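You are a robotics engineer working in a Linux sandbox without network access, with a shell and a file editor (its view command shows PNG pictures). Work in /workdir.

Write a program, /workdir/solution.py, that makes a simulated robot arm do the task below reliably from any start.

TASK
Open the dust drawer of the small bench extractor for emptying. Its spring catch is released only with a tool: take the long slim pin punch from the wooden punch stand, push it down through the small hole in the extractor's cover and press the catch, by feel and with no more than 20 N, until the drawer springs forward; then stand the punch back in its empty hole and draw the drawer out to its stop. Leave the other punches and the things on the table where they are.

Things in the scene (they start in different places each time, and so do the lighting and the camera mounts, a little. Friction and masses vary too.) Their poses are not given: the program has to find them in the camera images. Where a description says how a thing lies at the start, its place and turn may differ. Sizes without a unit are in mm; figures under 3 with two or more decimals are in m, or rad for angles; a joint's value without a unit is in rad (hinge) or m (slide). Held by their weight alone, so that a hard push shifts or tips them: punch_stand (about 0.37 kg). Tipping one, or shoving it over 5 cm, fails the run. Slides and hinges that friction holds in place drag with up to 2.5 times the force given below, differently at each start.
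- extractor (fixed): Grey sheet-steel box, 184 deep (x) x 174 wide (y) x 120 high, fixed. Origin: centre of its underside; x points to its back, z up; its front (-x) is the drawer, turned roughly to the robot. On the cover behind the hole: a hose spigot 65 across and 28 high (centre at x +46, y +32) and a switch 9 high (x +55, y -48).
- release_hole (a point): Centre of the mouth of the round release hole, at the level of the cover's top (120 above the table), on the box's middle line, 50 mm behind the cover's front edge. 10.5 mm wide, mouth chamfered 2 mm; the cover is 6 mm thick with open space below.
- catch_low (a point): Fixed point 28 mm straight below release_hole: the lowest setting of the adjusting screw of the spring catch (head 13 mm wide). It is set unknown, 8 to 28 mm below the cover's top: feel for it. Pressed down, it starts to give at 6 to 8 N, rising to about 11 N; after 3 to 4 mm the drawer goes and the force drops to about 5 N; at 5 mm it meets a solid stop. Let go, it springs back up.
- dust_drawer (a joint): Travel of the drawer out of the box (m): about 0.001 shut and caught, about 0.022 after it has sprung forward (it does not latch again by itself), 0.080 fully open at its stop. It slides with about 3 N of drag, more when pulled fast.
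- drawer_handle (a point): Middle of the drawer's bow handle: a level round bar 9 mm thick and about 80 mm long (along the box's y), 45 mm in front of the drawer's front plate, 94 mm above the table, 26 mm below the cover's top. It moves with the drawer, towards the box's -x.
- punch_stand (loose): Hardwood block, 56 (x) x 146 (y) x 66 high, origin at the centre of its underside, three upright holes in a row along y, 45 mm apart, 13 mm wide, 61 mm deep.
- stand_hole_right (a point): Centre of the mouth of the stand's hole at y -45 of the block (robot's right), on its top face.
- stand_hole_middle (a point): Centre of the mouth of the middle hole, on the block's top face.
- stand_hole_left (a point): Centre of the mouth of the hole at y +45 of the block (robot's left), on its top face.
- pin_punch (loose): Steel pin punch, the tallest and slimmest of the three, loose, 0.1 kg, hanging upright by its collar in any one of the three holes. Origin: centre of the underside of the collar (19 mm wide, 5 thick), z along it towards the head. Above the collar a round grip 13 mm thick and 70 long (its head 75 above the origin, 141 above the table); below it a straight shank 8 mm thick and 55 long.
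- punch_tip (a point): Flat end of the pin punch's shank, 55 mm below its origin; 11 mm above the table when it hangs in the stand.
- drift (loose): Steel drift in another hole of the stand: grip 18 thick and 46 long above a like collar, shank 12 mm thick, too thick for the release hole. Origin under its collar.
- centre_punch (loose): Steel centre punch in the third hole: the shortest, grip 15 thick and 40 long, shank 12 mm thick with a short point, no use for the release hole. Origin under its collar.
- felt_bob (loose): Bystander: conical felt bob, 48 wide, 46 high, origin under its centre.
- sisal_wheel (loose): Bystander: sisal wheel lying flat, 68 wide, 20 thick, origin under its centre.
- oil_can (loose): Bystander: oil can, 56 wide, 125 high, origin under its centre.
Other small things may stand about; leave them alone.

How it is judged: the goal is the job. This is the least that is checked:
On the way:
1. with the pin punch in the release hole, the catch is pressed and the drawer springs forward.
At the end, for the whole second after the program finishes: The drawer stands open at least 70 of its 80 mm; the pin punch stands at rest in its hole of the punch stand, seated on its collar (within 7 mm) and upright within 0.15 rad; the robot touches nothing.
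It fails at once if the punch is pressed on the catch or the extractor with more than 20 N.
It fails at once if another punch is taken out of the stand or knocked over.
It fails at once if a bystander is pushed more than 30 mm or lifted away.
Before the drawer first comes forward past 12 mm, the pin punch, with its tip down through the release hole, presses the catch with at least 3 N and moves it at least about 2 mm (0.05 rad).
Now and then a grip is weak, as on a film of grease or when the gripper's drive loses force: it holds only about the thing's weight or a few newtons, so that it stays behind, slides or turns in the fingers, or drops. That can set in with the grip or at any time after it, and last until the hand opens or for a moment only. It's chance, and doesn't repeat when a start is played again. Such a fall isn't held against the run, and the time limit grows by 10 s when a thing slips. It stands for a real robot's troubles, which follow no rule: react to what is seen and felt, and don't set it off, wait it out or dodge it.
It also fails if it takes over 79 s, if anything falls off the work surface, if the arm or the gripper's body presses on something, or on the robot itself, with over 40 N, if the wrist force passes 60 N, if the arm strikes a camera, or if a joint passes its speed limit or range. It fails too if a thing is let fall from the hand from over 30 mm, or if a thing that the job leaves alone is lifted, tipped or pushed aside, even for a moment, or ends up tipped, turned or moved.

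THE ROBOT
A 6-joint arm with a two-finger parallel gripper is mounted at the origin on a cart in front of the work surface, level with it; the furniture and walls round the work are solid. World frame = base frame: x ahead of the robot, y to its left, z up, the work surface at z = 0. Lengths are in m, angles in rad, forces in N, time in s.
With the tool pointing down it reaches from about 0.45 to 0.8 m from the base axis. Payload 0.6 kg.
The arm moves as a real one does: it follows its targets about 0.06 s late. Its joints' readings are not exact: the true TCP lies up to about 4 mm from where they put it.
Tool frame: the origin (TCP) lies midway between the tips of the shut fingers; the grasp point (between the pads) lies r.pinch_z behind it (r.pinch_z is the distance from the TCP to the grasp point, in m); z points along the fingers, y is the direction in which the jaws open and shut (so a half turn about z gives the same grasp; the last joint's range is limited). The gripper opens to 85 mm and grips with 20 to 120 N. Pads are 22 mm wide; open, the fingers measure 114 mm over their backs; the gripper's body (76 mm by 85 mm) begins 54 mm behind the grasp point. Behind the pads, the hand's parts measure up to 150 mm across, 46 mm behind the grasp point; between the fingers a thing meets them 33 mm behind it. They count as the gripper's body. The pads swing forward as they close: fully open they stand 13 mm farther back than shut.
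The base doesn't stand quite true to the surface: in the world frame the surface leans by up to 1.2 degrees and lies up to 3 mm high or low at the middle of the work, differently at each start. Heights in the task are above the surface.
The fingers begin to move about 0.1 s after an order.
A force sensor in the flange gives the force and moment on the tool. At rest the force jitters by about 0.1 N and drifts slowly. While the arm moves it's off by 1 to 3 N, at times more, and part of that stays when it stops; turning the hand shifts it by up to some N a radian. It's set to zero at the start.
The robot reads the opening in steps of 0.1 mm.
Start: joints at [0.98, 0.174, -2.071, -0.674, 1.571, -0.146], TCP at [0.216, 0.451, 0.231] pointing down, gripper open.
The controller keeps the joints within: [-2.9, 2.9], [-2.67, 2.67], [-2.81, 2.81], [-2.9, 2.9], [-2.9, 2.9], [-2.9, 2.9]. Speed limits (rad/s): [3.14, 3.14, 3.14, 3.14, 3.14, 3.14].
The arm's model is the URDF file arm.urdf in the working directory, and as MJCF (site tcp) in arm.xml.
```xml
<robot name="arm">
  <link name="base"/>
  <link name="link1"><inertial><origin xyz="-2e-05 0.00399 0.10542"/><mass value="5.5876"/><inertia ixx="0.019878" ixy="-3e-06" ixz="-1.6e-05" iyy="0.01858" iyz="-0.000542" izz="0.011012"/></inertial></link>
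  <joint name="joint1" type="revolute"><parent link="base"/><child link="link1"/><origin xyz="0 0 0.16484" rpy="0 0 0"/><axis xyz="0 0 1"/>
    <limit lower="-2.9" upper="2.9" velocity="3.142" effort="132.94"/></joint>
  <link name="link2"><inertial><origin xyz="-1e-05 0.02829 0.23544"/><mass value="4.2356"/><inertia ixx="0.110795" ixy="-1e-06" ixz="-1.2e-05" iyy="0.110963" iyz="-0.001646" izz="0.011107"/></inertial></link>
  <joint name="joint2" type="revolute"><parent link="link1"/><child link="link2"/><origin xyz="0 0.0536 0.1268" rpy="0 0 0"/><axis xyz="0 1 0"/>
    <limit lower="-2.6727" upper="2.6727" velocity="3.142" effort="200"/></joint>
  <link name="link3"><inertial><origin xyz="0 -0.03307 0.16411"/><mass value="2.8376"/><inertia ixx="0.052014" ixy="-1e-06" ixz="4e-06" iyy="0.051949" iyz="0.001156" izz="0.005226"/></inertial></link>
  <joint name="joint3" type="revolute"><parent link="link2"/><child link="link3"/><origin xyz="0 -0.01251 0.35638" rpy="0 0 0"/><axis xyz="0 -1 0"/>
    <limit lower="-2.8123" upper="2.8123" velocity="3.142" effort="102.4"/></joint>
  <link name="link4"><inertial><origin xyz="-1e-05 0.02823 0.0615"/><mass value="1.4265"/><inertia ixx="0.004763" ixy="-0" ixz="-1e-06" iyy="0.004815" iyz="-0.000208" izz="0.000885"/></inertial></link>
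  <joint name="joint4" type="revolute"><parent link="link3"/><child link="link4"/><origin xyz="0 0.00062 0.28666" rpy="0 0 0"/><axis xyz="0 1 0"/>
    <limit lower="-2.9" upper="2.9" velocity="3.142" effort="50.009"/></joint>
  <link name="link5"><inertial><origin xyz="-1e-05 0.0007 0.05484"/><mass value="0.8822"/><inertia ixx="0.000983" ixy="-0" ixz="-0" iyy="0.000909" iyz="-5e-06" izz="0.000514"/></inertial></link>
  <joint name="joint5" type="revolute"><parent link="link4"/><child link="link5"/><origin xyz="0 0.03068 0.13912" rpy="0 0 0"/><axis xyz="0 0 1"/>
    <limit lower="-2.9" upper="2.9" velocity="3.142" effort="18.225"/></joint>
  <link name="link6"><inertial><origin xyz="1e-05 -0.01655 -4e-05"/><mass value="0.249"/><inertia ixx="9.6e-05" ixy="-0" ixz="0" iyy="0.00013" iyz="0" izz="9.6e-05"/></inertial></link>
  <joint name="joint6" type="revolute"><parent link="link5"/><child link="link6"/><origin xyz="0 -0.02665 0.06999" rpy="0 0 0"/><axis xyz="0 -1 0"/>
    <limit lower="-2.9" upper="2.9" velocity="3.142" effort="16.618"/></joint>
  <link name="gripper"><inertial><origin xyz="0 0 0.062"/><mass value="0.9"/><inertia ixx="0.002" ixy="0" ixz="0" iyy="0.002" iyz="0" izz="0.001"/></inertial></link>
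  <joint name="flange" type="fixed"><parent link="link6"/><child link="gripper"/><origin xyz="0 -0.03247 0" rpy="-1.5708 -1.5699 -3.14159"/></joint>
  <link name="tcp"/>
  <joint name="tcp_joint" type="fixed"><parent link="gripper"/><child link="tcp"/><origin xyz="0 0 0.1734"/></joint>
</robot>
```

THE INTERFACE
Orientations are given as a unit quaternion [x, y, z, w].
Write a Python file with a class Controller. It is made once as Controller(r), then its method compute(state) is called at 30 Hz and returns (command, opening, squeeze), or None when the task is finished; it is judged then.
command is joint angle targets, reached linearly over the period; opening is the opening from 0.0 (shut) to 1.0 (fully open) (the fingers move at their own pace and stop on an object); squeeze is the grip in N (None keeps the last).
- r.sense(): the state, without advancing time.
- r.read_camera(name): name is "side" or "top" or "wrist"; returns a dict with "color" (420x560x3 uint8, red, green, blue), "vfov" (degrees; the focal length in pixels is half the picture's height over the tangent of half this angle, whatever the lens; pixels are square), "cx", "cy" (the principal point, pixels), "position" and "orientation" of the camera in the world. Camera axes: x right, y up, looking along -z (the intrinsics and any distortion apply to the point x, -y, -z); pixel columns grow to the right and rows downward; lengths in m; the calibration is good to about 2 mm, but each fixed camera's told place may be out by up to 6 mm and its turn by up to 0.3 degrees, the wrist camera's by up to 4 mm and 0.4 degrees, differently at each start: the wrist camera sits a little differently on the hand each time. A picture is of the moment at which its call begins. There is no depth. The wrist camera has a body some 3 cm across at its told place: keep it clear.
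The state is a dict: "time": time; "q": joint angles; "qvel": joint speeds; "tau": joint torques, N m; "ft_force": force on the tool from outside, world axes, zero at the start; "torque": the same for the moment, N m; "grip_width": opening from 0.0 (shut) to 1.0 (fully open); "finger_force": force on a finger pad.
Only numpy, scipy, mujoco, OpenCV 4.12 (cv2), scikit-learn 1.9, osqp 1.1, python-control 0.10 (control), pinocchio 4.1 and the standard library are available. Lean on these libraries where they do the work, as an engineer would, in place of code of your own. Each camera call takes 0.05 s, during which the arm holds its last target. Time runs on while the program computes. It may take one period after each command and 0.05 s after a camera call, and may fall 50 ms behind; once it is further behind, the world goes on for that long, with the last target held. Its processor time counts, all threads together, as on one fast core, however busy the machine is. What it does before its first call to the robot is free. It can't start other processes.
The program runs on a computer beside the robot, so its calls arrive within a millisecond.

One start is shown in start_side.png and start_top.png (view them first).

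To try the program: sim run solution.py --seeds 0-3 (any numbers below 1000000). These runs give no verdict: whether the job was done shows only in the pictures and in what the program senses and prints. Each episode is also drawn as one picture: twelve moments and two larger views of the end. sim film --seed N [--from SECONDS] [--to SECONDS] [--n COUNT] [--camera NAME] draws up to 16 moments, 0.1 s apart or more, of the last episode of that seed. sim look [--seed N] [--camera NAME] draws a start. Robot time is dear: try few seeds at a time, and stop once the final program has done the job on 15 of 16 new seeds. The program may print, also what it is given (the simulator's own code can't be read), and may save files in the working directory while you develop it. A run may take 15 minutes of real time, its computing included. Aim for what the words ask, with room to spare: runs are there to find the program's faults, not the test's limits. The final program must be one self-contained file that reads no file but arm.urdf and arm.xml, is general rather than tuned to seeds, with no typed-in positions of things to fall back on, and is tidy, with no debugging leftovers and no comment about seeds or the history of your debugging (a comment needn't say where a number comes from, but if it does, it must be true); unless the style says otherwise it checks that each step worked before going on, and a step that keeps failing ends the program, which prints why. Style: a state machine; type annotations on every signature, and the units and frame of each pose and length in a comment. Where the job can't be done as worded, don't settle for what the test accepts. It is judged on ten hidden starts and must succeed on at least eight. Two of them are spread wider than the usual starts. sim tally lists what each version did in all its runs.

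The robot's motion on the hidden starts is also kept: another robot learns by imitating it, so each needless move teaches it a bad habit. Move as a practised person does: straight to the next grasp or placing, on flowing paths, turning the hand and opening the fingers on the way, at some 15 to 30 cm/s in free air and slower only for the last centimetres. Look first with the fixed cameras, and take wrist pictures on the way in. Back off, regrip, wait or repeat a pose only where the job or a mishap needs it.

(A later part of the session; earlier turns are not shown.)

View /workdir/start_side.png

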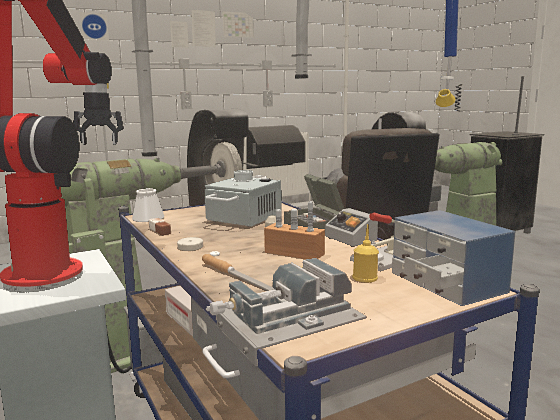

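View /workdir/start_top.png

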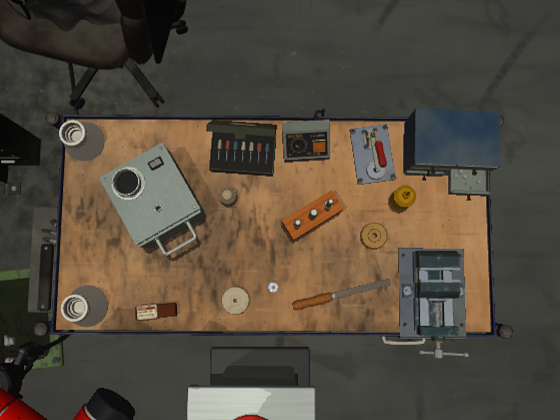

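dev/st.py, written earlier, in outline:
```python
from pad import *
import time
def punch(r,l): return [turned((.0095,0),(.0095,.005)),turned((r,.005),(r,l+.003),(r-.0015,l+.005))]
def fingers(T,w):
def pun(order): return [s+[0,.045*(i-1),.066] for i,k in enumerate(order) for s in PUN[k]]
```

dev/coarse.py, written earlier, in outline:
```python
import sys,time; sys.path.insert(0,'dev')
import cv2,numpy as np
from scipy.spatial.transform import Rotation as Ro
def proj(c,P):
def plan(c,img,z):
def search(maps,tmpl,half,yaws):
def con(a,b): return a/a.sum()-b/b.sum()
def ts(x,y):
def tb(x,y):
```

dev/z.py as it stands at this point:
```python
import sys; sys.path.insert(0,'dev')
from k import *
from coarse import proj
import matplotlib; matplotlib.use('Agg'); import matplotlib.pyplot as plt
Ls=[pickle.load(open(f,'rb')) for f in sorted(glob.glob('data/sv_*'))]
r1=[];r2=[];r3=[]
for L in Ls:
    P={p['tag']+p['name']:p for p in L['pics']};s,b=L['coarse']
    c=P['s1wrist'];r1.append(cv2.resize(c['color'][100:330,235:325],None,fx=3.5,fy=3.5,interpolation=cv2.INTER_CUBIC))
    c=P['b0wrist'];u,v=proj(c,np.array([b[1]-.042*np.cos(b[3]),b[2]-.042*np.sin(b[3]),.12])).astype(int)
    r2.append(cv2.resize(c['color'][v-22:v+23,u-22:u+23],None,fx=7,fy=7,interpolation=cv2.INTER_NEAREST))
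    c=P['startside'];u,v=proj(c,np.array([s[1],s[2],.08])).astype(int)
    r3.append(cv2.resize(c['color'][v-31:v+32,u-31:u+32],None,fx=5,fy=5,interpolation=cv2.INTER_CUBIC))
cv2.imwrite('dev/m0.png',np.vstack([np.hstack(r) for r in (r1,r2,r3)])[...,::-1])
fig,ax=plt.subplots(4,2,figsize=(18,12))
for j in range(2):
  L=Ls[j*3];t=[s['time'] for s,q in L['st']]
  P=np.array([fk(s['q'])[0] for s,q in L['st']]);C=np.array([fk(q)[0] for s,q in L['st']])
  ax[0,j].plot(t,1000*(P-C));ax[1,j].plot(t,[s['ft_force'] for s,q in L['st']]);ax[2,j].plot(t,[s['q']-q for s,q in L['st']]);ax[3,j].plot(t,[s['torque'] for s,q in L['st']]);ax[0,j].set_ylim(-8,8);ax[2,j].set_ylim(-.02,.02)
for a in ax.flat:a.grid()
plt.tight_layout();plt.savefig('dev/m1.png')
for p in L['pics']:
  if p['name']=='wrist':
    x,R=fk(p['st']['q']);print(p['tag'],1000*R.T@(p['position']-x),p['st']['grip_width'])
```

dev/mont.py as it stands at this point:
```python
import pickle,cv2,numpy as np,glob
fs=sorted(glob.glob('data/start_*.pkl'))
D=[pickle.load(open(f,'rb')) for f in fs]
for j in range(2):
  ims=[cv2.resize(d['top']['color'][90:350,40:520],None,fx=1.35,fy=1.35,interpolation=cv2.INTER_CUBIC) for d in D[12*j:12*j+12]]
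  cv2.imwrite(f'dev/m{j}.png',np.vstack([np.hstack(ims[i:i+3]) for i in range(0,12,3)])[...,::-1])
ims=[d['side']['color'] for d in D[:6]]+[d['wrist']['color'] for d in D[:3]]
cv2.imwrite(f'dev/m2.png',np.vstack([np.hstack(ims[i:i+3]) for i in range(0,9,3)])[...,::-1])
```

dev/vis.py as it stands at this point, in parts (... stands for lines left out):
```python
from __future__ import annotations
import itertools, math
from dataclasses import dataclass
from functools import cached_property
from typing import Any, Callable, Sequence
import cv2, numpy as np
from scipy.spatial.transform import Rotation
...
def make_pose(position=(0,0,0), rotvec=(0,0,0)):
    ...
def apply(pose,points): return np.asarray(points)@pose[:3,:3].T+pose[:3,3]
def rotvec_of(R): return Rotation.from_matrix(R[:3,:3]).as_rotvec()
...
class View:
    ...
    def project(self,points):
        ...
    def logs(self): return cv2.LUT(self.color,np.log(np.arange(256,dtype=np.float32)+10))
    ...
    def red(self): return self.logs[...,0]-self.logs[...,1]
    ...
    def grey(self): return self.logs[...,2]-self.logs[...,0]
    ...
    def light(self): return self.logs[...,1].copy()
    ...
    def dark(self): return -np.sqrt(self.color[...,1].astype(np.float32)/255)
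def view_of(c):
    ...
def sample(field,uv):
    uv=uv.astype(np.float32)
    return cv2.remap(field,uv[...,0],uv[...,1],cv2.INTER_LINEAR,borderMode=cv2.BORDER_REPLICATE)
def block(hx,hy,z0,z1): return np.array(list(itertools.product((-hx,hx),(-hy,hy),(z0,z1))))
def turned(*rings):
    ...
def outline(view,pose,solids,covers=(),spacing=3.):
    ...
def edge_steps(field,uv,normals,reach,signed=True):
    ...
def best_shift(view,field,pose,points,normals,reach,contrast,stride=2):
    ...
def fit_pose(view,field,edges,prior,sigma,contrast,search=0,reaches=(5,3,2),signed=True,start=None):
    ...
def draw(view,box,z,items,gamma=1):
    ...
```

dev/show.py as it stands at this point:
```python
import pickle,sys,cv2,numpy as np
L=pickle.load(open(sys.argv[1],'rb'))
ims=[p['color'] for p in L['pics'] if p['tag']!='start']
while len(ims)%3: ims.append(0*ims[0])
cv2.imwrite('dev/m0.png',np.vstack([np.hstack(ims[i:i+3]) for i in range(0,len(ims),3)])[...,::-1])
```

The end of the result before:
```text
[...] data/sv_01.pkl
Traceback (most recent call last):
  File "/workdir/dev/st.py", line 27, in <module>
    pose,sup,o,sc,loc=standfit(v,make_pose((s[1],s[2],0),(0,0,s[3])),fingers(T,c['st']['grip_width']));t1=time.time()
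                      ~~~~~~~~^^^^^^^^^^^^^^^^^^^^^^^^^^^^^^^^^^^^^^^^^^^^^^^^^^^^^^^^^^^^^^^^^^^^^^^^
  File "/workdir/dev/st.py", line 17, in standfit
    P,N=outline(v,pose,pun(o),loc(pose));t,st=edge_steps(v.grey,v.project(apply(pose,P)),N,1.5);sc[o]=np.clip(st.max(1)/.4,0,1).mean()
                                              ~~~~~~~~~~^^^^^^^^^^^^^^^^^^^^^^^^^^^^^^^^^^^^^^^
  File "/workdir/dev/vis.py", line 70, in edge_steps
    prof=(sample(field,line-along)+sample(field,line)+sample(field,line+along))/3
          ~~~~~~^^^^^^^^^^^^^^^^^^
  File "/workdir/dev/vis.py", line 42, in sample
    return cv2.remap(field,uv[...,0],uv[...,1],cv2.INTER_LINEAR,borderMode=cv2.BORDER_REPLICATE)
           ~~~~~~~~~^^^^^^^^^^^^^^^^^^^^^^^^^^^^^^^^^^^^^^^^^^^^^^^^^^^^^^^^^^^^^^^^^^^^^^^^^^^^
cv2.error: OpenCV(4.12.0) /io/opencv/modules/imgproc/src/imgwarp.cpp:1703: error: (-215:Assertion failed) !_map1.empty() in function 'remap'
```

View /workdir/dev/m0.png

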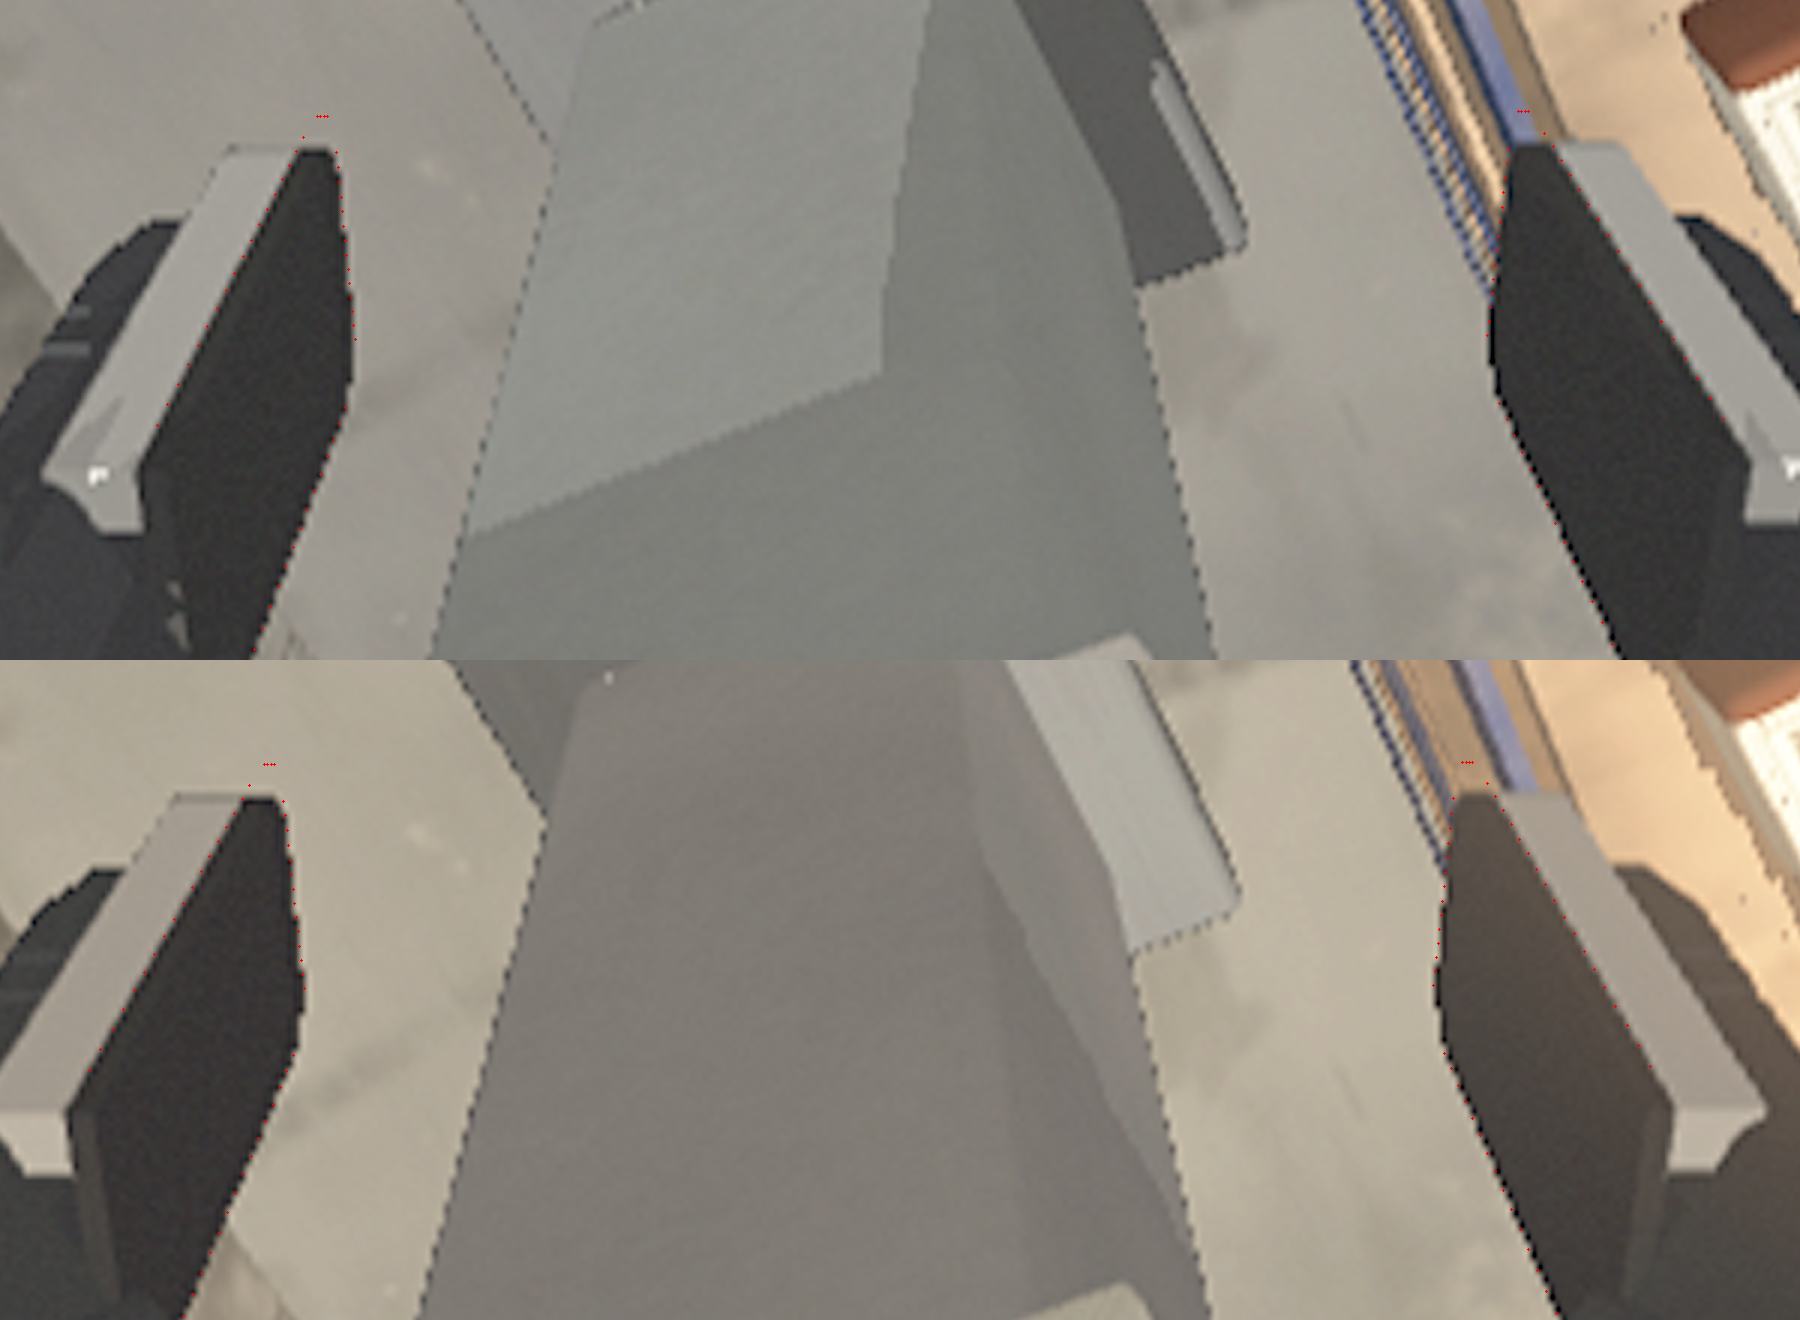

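```bash
cd /workdir; sed -i 's/    uv=uv.astype(np.float32)/    if not uv.size: return np.zeros(uv.shape[:-1],np.float32)\n    uv=uv.astype(np.float32)/' dev/vis.py
sed -i 's/^SEG=.*/SEG=[((7,42.5,-13),(-6,42.5,-13),(0,-1,0)),((-10,42.5,-19),(-10,42.5,-44),(0,-1,0)),((12,43.95,-20),(12,43.95,-47),(0,1,0)),((12,42.2,-17),(12,43.2,-17),(1,0,0))]/' dev/st.py
python dev/st.py | cut -c1-130
cat > dev/bx.py <<'E'
from st import *
BOX=block(.092,.087,0,.12)
def plan(v,pose,z,ext,s):
    g=np.arange(-ext,ext,s);X,Y=np.meshgrid(g,g);return sample(v.color,v.project(apply(pose,np.stack([X,Y,0*X+z],-1))))
ims=[];pl=[]
for f in sorted(glob.glob('data/sv_*')):
  L=pickle.load(open(f,'rb'));W=[p for p in L['pics'] if p['name']=='wrist'];s,b=L['coarse']
  mount=calib(W[0],W[0]['st']['q'],SEG)[0].pose;print(f)
  for c in W[8:]:
    v=view_of(c);T=tool(c['st']['q']);v.pose=T@mount;cov=fingers(T,c['st']['grip_width'])
    loc=lambda p:[apply(inv(p),c) for c in cov]+[block(.03,.085,0,.116)+[-.121,0,0],turned((.036,.12),(.034,.148))+[.046,.032,0]]
    pose,sup=fit_pose(v,v.grey,lambda p:outline(v,p,[BOX],loc(p),5),make_pose((b[1],b[2],0),(0,0,b[3])),[.01,.01,.005,.01,.01,.1],.25,20,(10,5,2))
    print(c['tag'],(apply(pose,[-.042,0,.12])*1000).round(1),rotvec_of(pose).round(3),round(sup,2))
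    if c['tag']!='move':
      a=np.linspace(0,6.28,20);H=np.array([[-.137,y,.094] for y in np.linspace(-.04,.04,20)])
      ims.append(draw(v,(80,0,560,340),2,[(apply(pose,outline(v,pose,[BOX])[0]),(0,0,255)),(apply(pose,np.c_[-.042+.0083*np.cos(a),.0083*np.sin(a),.12+0*a]),(255,0,0)),(apply(pose,H),(255,0,0))]))
    pl.append(plan(v,pose@make_pose((-.042,0,0)),.12,.012,.0001));cv2.circle(pl[-1],(120,120),83,(255,0,0))
cv2.imwrite('dev/m1.png',np.vstack([np.hstack(ims[:2]),np.hstack(ims[6:8])])[...,::-1])
cv2.imwrite('dev/m2.png',np.vstack([np.hstack(pl[i::3]) for i in range(3)])[...,::-1])
E
python dev/bx.py
```

View /workdir/dev/m1.png

View /workdir/dev/m2.png

```text
data/rot_00.pkl
r0 [ 610.  -160.8   62.3] [ 0.008 -0.006  0.013] 1.0 (1, 0, 2) [1.   0.84 0.82] [-0.1 -0.6  0. ] 1.0 0.014
r1 [ 610.3 -161.2   62.5] [0.006 0.001 0.014] 1.0 (1, 0, 2) [1.   0.84 0.84] [-0.3 -0.1 -0. ] 0.99 0.012
r2 [ 610.1 -161.5   62.6] [0.01  0.    0.014] 1.0 (1, 0, 2) [1.   0.84 0.84] [ 0.2 -0.2 -0. ] 0.93 0.015
r3 [ 609.5 -161.2   62.5] [ 0.01  -0.003  0.014] 1.0 (1, 0, 2) [1.   0.9  0.89] [-0.   0.1 -0. ] 0.97 0.017
data/rot_01.pkl
r0 [ 493.6 -140.5   68.8] [-0.001  0.003  0.493] 1.0 (2, 0, 1) [1.   0.92 0.91] [ 0.4 -0.  -0. ] 0.92 0.012
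r1 [ 493.2 -140.3   68.6] [-0.008  0.013  0.493] 1.0 (2, 0, 1) [0.99 0.91 0.87] [ 0.5  0.1 -0. ] 0.89 0.011
r2 [ 493.2 -140.3   68.7] [-0.002  0.016  0.493] 1.0 (2, 0, 1) [1.   0.84 0.84] [ 0.5 -0.1 -0. ] 0.92 0.011
r3 [ 493.2 -140.    68.6] [0.004 0.005 0.492] 1.0 (2, 0, 1) [1.   0.85 0.79] [ 0.4  0.3 -0. ] 0.99 0.011
data/rot_02.pkl
r0 [ 554.5 -178.8   61.2] [-0.004 -0.005  0.381] 1.0 (1, 2, 0) [1.   0.86 0.84] [-0.4 -0.  -0. ] 0.69 0.013
r1 [ 554.8 -178.6   61.3] [-0.    -0.014  0.38 ] 1.0 (1, 2, 0) [0.99 0.84 0.83] [-0.2  0.2 -0. ] 0.96 0.011
r2 [ 554.9 -178.7   61.2] [ 0.001 -0.014  0.381] 1.0 (1, 2, 0) [1.   0.86 0.82] [-0.5  0.1 -0. ] 0.98 0.012
r3 [ 554.7 -178.7   61.1] [-0.    -0.007  0.381] 1.0 (1, 2, 0) [1.   0.95 0.82] [-0.5  0.3  0. ] 1.0 0.012
data/rot_03.pkl
r0 [554.6 -34.6  63.9] [ 0.007 -0.001  0.432] 0.98 (1, 2, 0) [1.   0.88 0.87] [-0.3 -0.3 -0. ] 0.98 0.011
r1 [554.8 -34.9  63.6] [ 0.006 -0.002  0.433] 1.0 (1, 2, 0) [1.   0.86 0.84] [ 0.2 -0.3 -0. ] 0.97 0.014
r2 [555.  -35.   64.2] [0.008 0.001 0.432] 1.0 (1, 2, 0) [1.   0.85 0.84] [-0.2 -0.5 -0. ] 0.91 0.012
r3 [554.5 -34.9  64. ] [0.008 0.001 0.434] 0.99 (1, 2, 0) [1.   0.92 0.86] [-0.2  0.2  0. ] 1.0 0.013
data/sv_00.pkl
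move [516.5  -5.3  67.8] [0.001 0.005 0.133] 1.0 (0, 1, 2) [1. 1. 1.] [0. 0. 0.] 0.0 0.01
move [517.6  -4.8  67.8] [0.003 0.004 0.134] 1.0 (2, 1, 0) [1.   0.94 0.91] [ 0.4 -0.3 -0. ] 0.97 0.011
s0 [517.9  -4.7  67.7] [0.003 0.002 0.134] 1.0 (2, 1, 0) [1.   0.87 0.87] [ 0.4 -0.2 -0. ] 1.0 0.011
s1 [517.6  -4.5  67.7] [0.004 0.003 0.134] 1.0 (2, 1, 0) [1.   0.94 0.91] [ 0.4 -0.1 -0. ] 0.99 0.012
data/sv_01.pkl
move [ 637.4 -117.4   66.4] [ 0.001 -0.002  0.546] 0.96 (0, 1, 2) [nan nan nan] [0. 0. 0.] 0.0 0.011
move [ 636.9 -115.5   63.6] [-0.002 -0.001  0.556] 0.99 (1, 0, 2) [1.   0.99 0.97] [-0.1  2.7 -0. ] 0.95 0.012
s0 [ 634.9 -111.8   62.4] [-0.01  -0.003  0.553] 1.0 (2, 0, 1) [1.   0.9  0.89] [-0.1  0.1 -0. ] 0.89 0.011
s1 [ 634.4 -111.6   62.4] [-0.008 -0.006  0.552] 1.0 (2, 0, 1) [1.   0.92 0.88] [-0.  -0.1  0. ] 0.94 0.013
data/sv_02.pkl
move [461.9 -42.7  66.7] [-0.003  0.004 -0.185] 0.94 (0, 1, 2) [1. 1. 1.] [ 0. -0.  0.] 0.0 0.011
move [462.8 -42.3  65.2] [-0.003  0.018 -0.186] 0.98 (0, 1, 2) [0.98 0.87 0.86] [-0.2 -0.8  0. ] 0.97 0.014
s0 [462.6 -41.4  64.9] [-0.012 -0.001 -0.185] 1.0 (0, 1, 2) [0.99 0.89 0.88] [ 0.5  0.4 -0. ] 0.91 0.011
s1 [462.2 -41.4  65.3] [-0.002  0.002 -0.184] 1.0 (0, 1, 2) [0.99 0.87 0.82] [ 0.1 -0.4  0. ] 0.98 0.011
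data/sv_03.pkl
move [500.3 -58.9  65.5] [-0.005 -0.001 -0.121] 1.0 (0, 1, 2) [nan nan nan] [0. 0. 0.] 0.0 0.01
move [500.9 -57.9  64.5] [-0.002  0.001 -0.12 ] 1.0 (1, 0, 2) [1.   0.91 0.88] [ 0.   0.3 -0. ] 0.97 0.011
s0 [500.8 -56.8  64.6] [-0.005 -0.001 -0.121] 1.0 (1, 0, 2) [1.   0.89 0.88] [ 0.2 -0.1 -0. ] 0.98 0.011
s1 [500.4 -56.4  64.6] [-0.007  0.    -0.121] 1.0 (1, 0, 2) [1.   0.84 0.81] [ 0.1 -0.4 -0. ] 0.99 0.012
data/sv_04.pkl
move [ 534.8 -219.7   66.9] [-0.    -0.003  0.348] 0.99 (0, 1, 2) [nan nan nan] [-0. -0.  0.] 0.0 0.011
move [ 535.8 -218.6   67.4] [-0.006 -0.005  0.349] 1.0 (0, 1, 2) [1.   0.95 0.91] [-0.  0. -0.] 0.95 0.011
s0 [ 536.1 -217.8   67.6] [-0.001  0.001  0.35 ] 1.0 (0, 1, 2) [0.99 0.91 0.88] [-0.3 -0.  -0. ] 0.81 0.011
s1 [ 535.7 -217.1   67.5] [-0.001  0.005  0.349] 1.0 (0, 1, 2) [1.   0.85 0.85] [-0.4 -0.2  0. ] 1.0 0.011
data/sv_05.pkl
move [ 590.7 -158.    68.1] [ 0.002 -0.006  0.381] 0.9 (0, 1, 2) [nan nan nan] [-0.  0.  0.] 0.0 0.009
move [ 590.6 -156.6   69. ] [-0.004 -0.005  0.367] 1.0 (2, 1, 0) [1.   0.98 0.95] [ 0.2  0.7 -0. ] 0.88 0.011
s0 [ 591.  -156.1   68.2] [-0.01  -0.002  0.366] 1.0 (2, 1, 0) [1.   0.9  0.89] [-0.2  0.9 -0. ] 0.96 0.011
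s1 [ 590.5 -155.6   68.3] [-0.012 -0.005  0.366] 1.0 (2, 1, 0) [1.   0.9  0.86] [-0.2  1.  -0. ] 0.86 0.011
data/sv_00.pkl
move [642.1 202.8 120.3] [0.001 0.006 0.395] 0.65
b0 [642.2 203.2 120.4] [0.001 0.005 0.395] 0.72
h0 [647.3 204.3 120.7] [-0.001  0.001  0.395] 0.92
data/sv_01.pkl
move [587.3 231.6 118.7] [-0.002  0.005  0.359] 0.48
b0 [589.4 229.4 114.6] [-0.006 -0.002  0.355] 0.98
h0 [583.2 226.  122.3] [-0.002 -0.     0.354] 0.92
data/sv_02.pkl
move [652.3 211.2 114.1] [0.    0.001 0.615] 0.57
b0 [642.5 204.5 114.5] [-0.002  0.008  0.615] 0.78
h0 [646.8 206.4 120.4] [-0.001  0.001  0.615] 1.0
data/sv_03.pkl
move [608.5 258.6 117.1] [ 0.    -0.001  0.62 ] 0.89
b0 [608.9 258.8 117.3] [-0.     0.003  0.62 ] 0.97
h0 [607.5 257.1 120.4] [-0.001  0.     0.618] 0.9
data/sv_04.pkl
move [600.8 218.8 116.6] [-0.005 -0.007  0.529] 0.87
b0 [600.5 219.8 117.3] [-0.011 -0.005  0.528] 0.92
h0 [602.4 219.9 121. ] [-0.002  0.001  0.526] 0.97
data/sv_05.pkl
move [623.4 239.1 119.5] [-0.003 -0.002  0.386] 0.65
b0 [623.7 239.8 119.2] [-0.008 -0.001  0.384] 0.78
h0 [621.3 237.8 120.3] [-0.001 -0.     0.383] 0.94
/workdir/dev/st.py:17: RuntimeWarning: Mean of empty slice.
  P,N=outline(v,pose,pun(o),loc(pose));t,st=edge_steps(v.grey,v.project(apply(pose,P)),N,1.5);sc[o]=np.clip(st.max(1)/.4,0,1).mean()
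numpy/_core/_methods.py:144: RuntimeWarning: invalid value encountered in divide
  ret = ret.dtype.type(ret / rcount)
```

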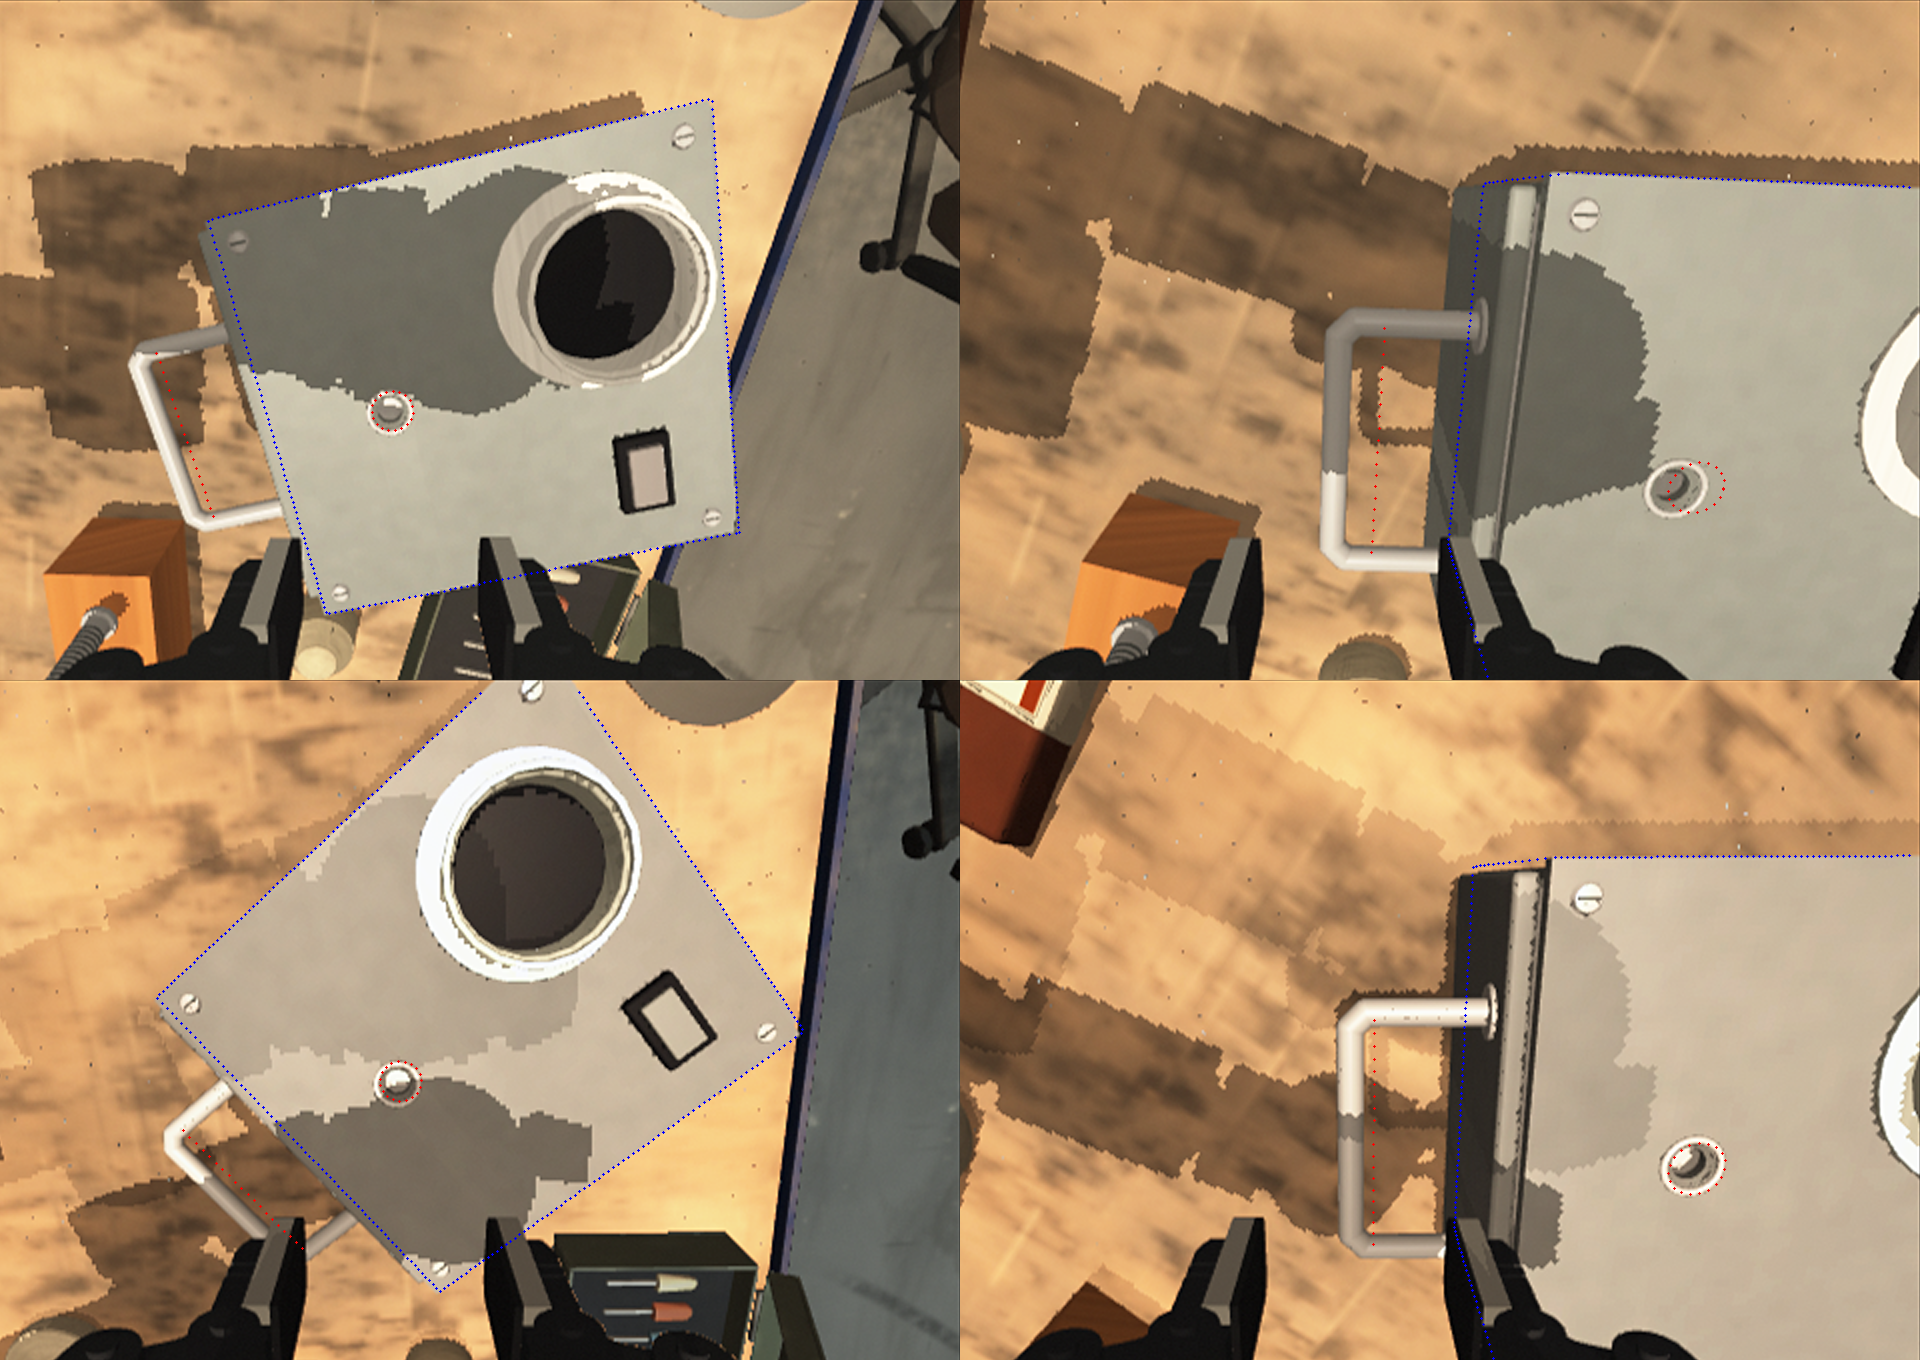

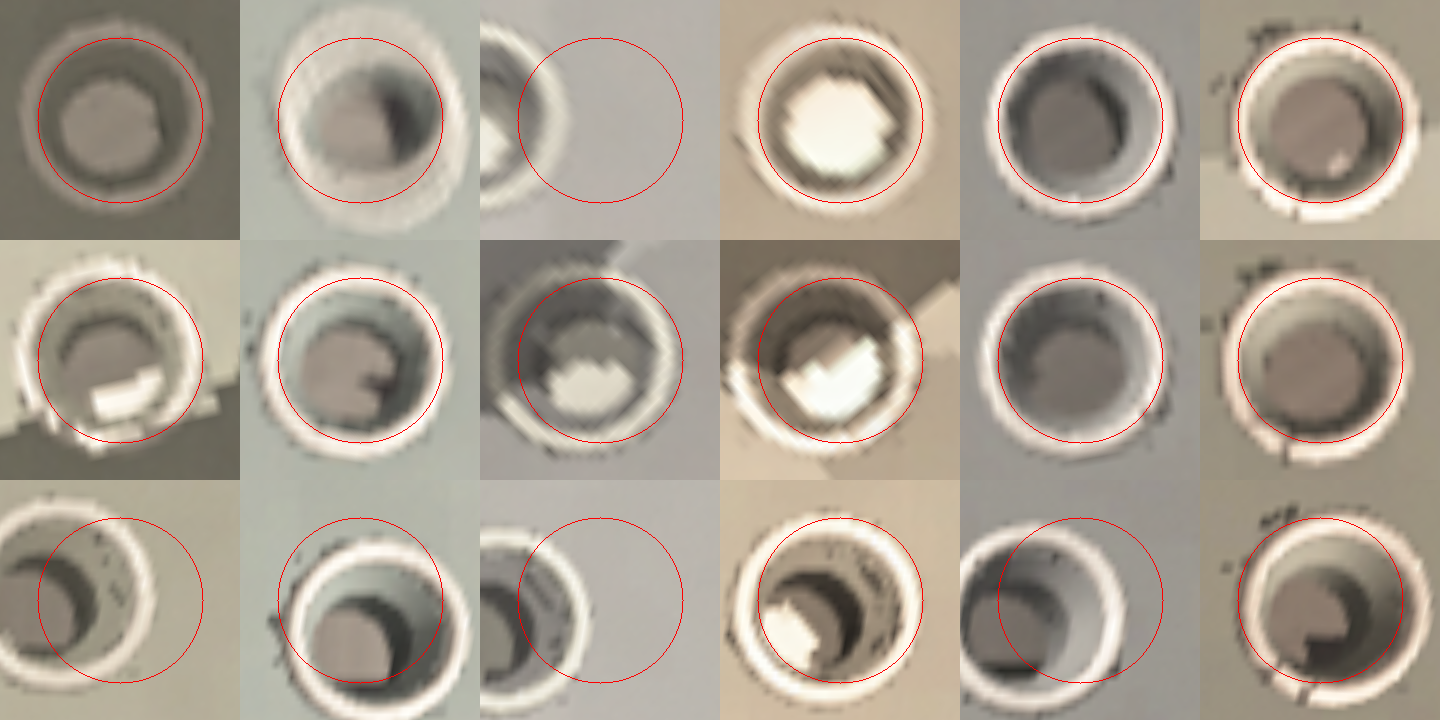

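```bash
cd /workdir; cat > dev/bx2.py <<'E'
from st import *
from coarse import find
import matplotlib; matplotlib.use('Agg'); import matplotlib.pyplot as plt
BOX=block(.092,.087,0,.12)
def plan(v,pose,z,ext,s):
    g=np.arange(-ext,ext,s);X,Y=np.meshgrid(g,g);return sample(v.color,v.project(apply(pose,np.stack([X,Y,0*X+z],-1))))
L=pickle.load(open('data/sv_01.pkl','rb'));W=[p for p in L['pics'] if p['name']=='wrist'];s,b=L['coarse']
mount=calib(W[0],W[0]['st']['q'],SEG)[0].pose
fig,ax=plt.subplots(1,2,figsize=(20,10))
pose=make_pose((0,0,0),(-.006,-.002,.355));pose[:3,3]=np.array([.5894,.2294,.1146])-apply(pose,[-.042,0,.12])
for a,c,z in zip(ax,(W[9],W[10]),(.12,.094)):
    v=view_of(c);v.pose=tool(c['st']['q'])@mount
    a.imshow(plan(v,pose,z,.16,.0003),extent=(-160,160,160,-160));a.set_xticks(range(-160,161,20));a.set_yticks(range(-160,161,20));a.grid(alpha=.3)
ax[0].set_xlim(-110,110);ax[0].set_ylim(-110,110)
plt.tight_layout();plt.savefig('dev/m1.png')
ims=[]
for d in D:
    s,b=find(d['top']);v=view_of(d['top']);allp=[turned((.0095,0),(.008,.075))+[0,.045*i,.066] for i in (-1,0,1)]
    p,s1=fit_pose(v,v.red,lambda p:outline(v,p,[STAND],allp,2),make_pose((s[1],s[2],0),(0,0,s[3])),[.01,.01,1e-4,1e-4,1e-4,.1],.1,0,(3,2,2))
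    v=view_of(d['side'])
    p2,s2=fit_pose(v,v.red,lambda p:outline(v,p,[STAND],allp,2),p,[.005,.005,.005,1e-4,1e-4,.02],.1,8,(3,2,2))
    sc=[]
    for i in (-1,0,1):
        P,N=outline(v,p2,[turned((.0065,.02),(.0065,.073),(.005,.075))+[0,.045*i,.066]],[],1);k=P[:,2]>.066+.055
        uv=v.project(apply(p2,P[k]));t,st=edge_steps(v.light,uv,N[k],.5);t,sg=edge_steps(v.grey,uv,N[k],.5)
        e=np.sqrt(np.hypot(st,sg)[:,1]);side=np.sign(N[k,0])*(abs(N[k,0])>.7)
        sc.append(np.prod([e[side==j].mean() for j in (-1,0,1)])**(1/3))
    print(round(s1,2),round(s2,2),np.round(sc,2))
    u=v.project(apply(p2,[0,0,.09])).astype(int);i=np.argmax(sc)-1
    ims.append(draw(v,(u[0]-38,u[1]-30,u[0]+38,u[1]+30),4,[(apply(p2,np.array([[0,.045*i,.141+.001*k] for k in range(8)])),(255,0,0))]))
cv2.imwrite('dev/m0.png',np.vstack([np.hstack(ims[i:i+6]) for i in range(0,24,6)])[...,::-1])
E
python dev/bx2.py
```

View /workdir/dev/m1.png

View /workdir/dev/m0.png

```text
1.0 1.0 [0.16 0.53 0.28]
1.0 0.83 [0.41 0.34 0.18]
1.0 0.78 [0.29 0.34 0.57]
0.94 0.64 [0.32 0.37 0.22]
1.0 0.99 [0.31 0.35 0.12]
1.0 1.0 [0.37 0.21 0.44]
0.67 0.95 [0.61 0.29 0.46]
0.89 0.74 [0.8  0.3  0.12]
1.0 1.0 [0.23 0.5  0.15]
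1.0 1.0 [0.3  0.3  0.37]
1.0 1.0 [0.14 0.2  0.43]
0.99 0.71 [0.14 0.33 0.1 ]
1.0 1.0 [0.13 0.64 0.34]
1.0 1.0 [0.54 0.17 0.27]
1.0 0.98 [0.27 0.32 0.52]
1.0 1.0 [0.73 0.13 0.18]
1.0 0.98 [0.42 0.13 0.4 ]
1.0 1.0 [0.41 0.38 0.65]
1.0 1.0 [0.32 0.7  0.18]
1.0 0.81 [0.25 0.83 0.49]
1.0 0.71 [0.63 0.45 0.34]
1.0 0.86 [0.34 0.32 0.38]
1.0 1.0 [0.37 0.22 0.25]
1.0 0.88 [0.26 0.23 0.63]
```

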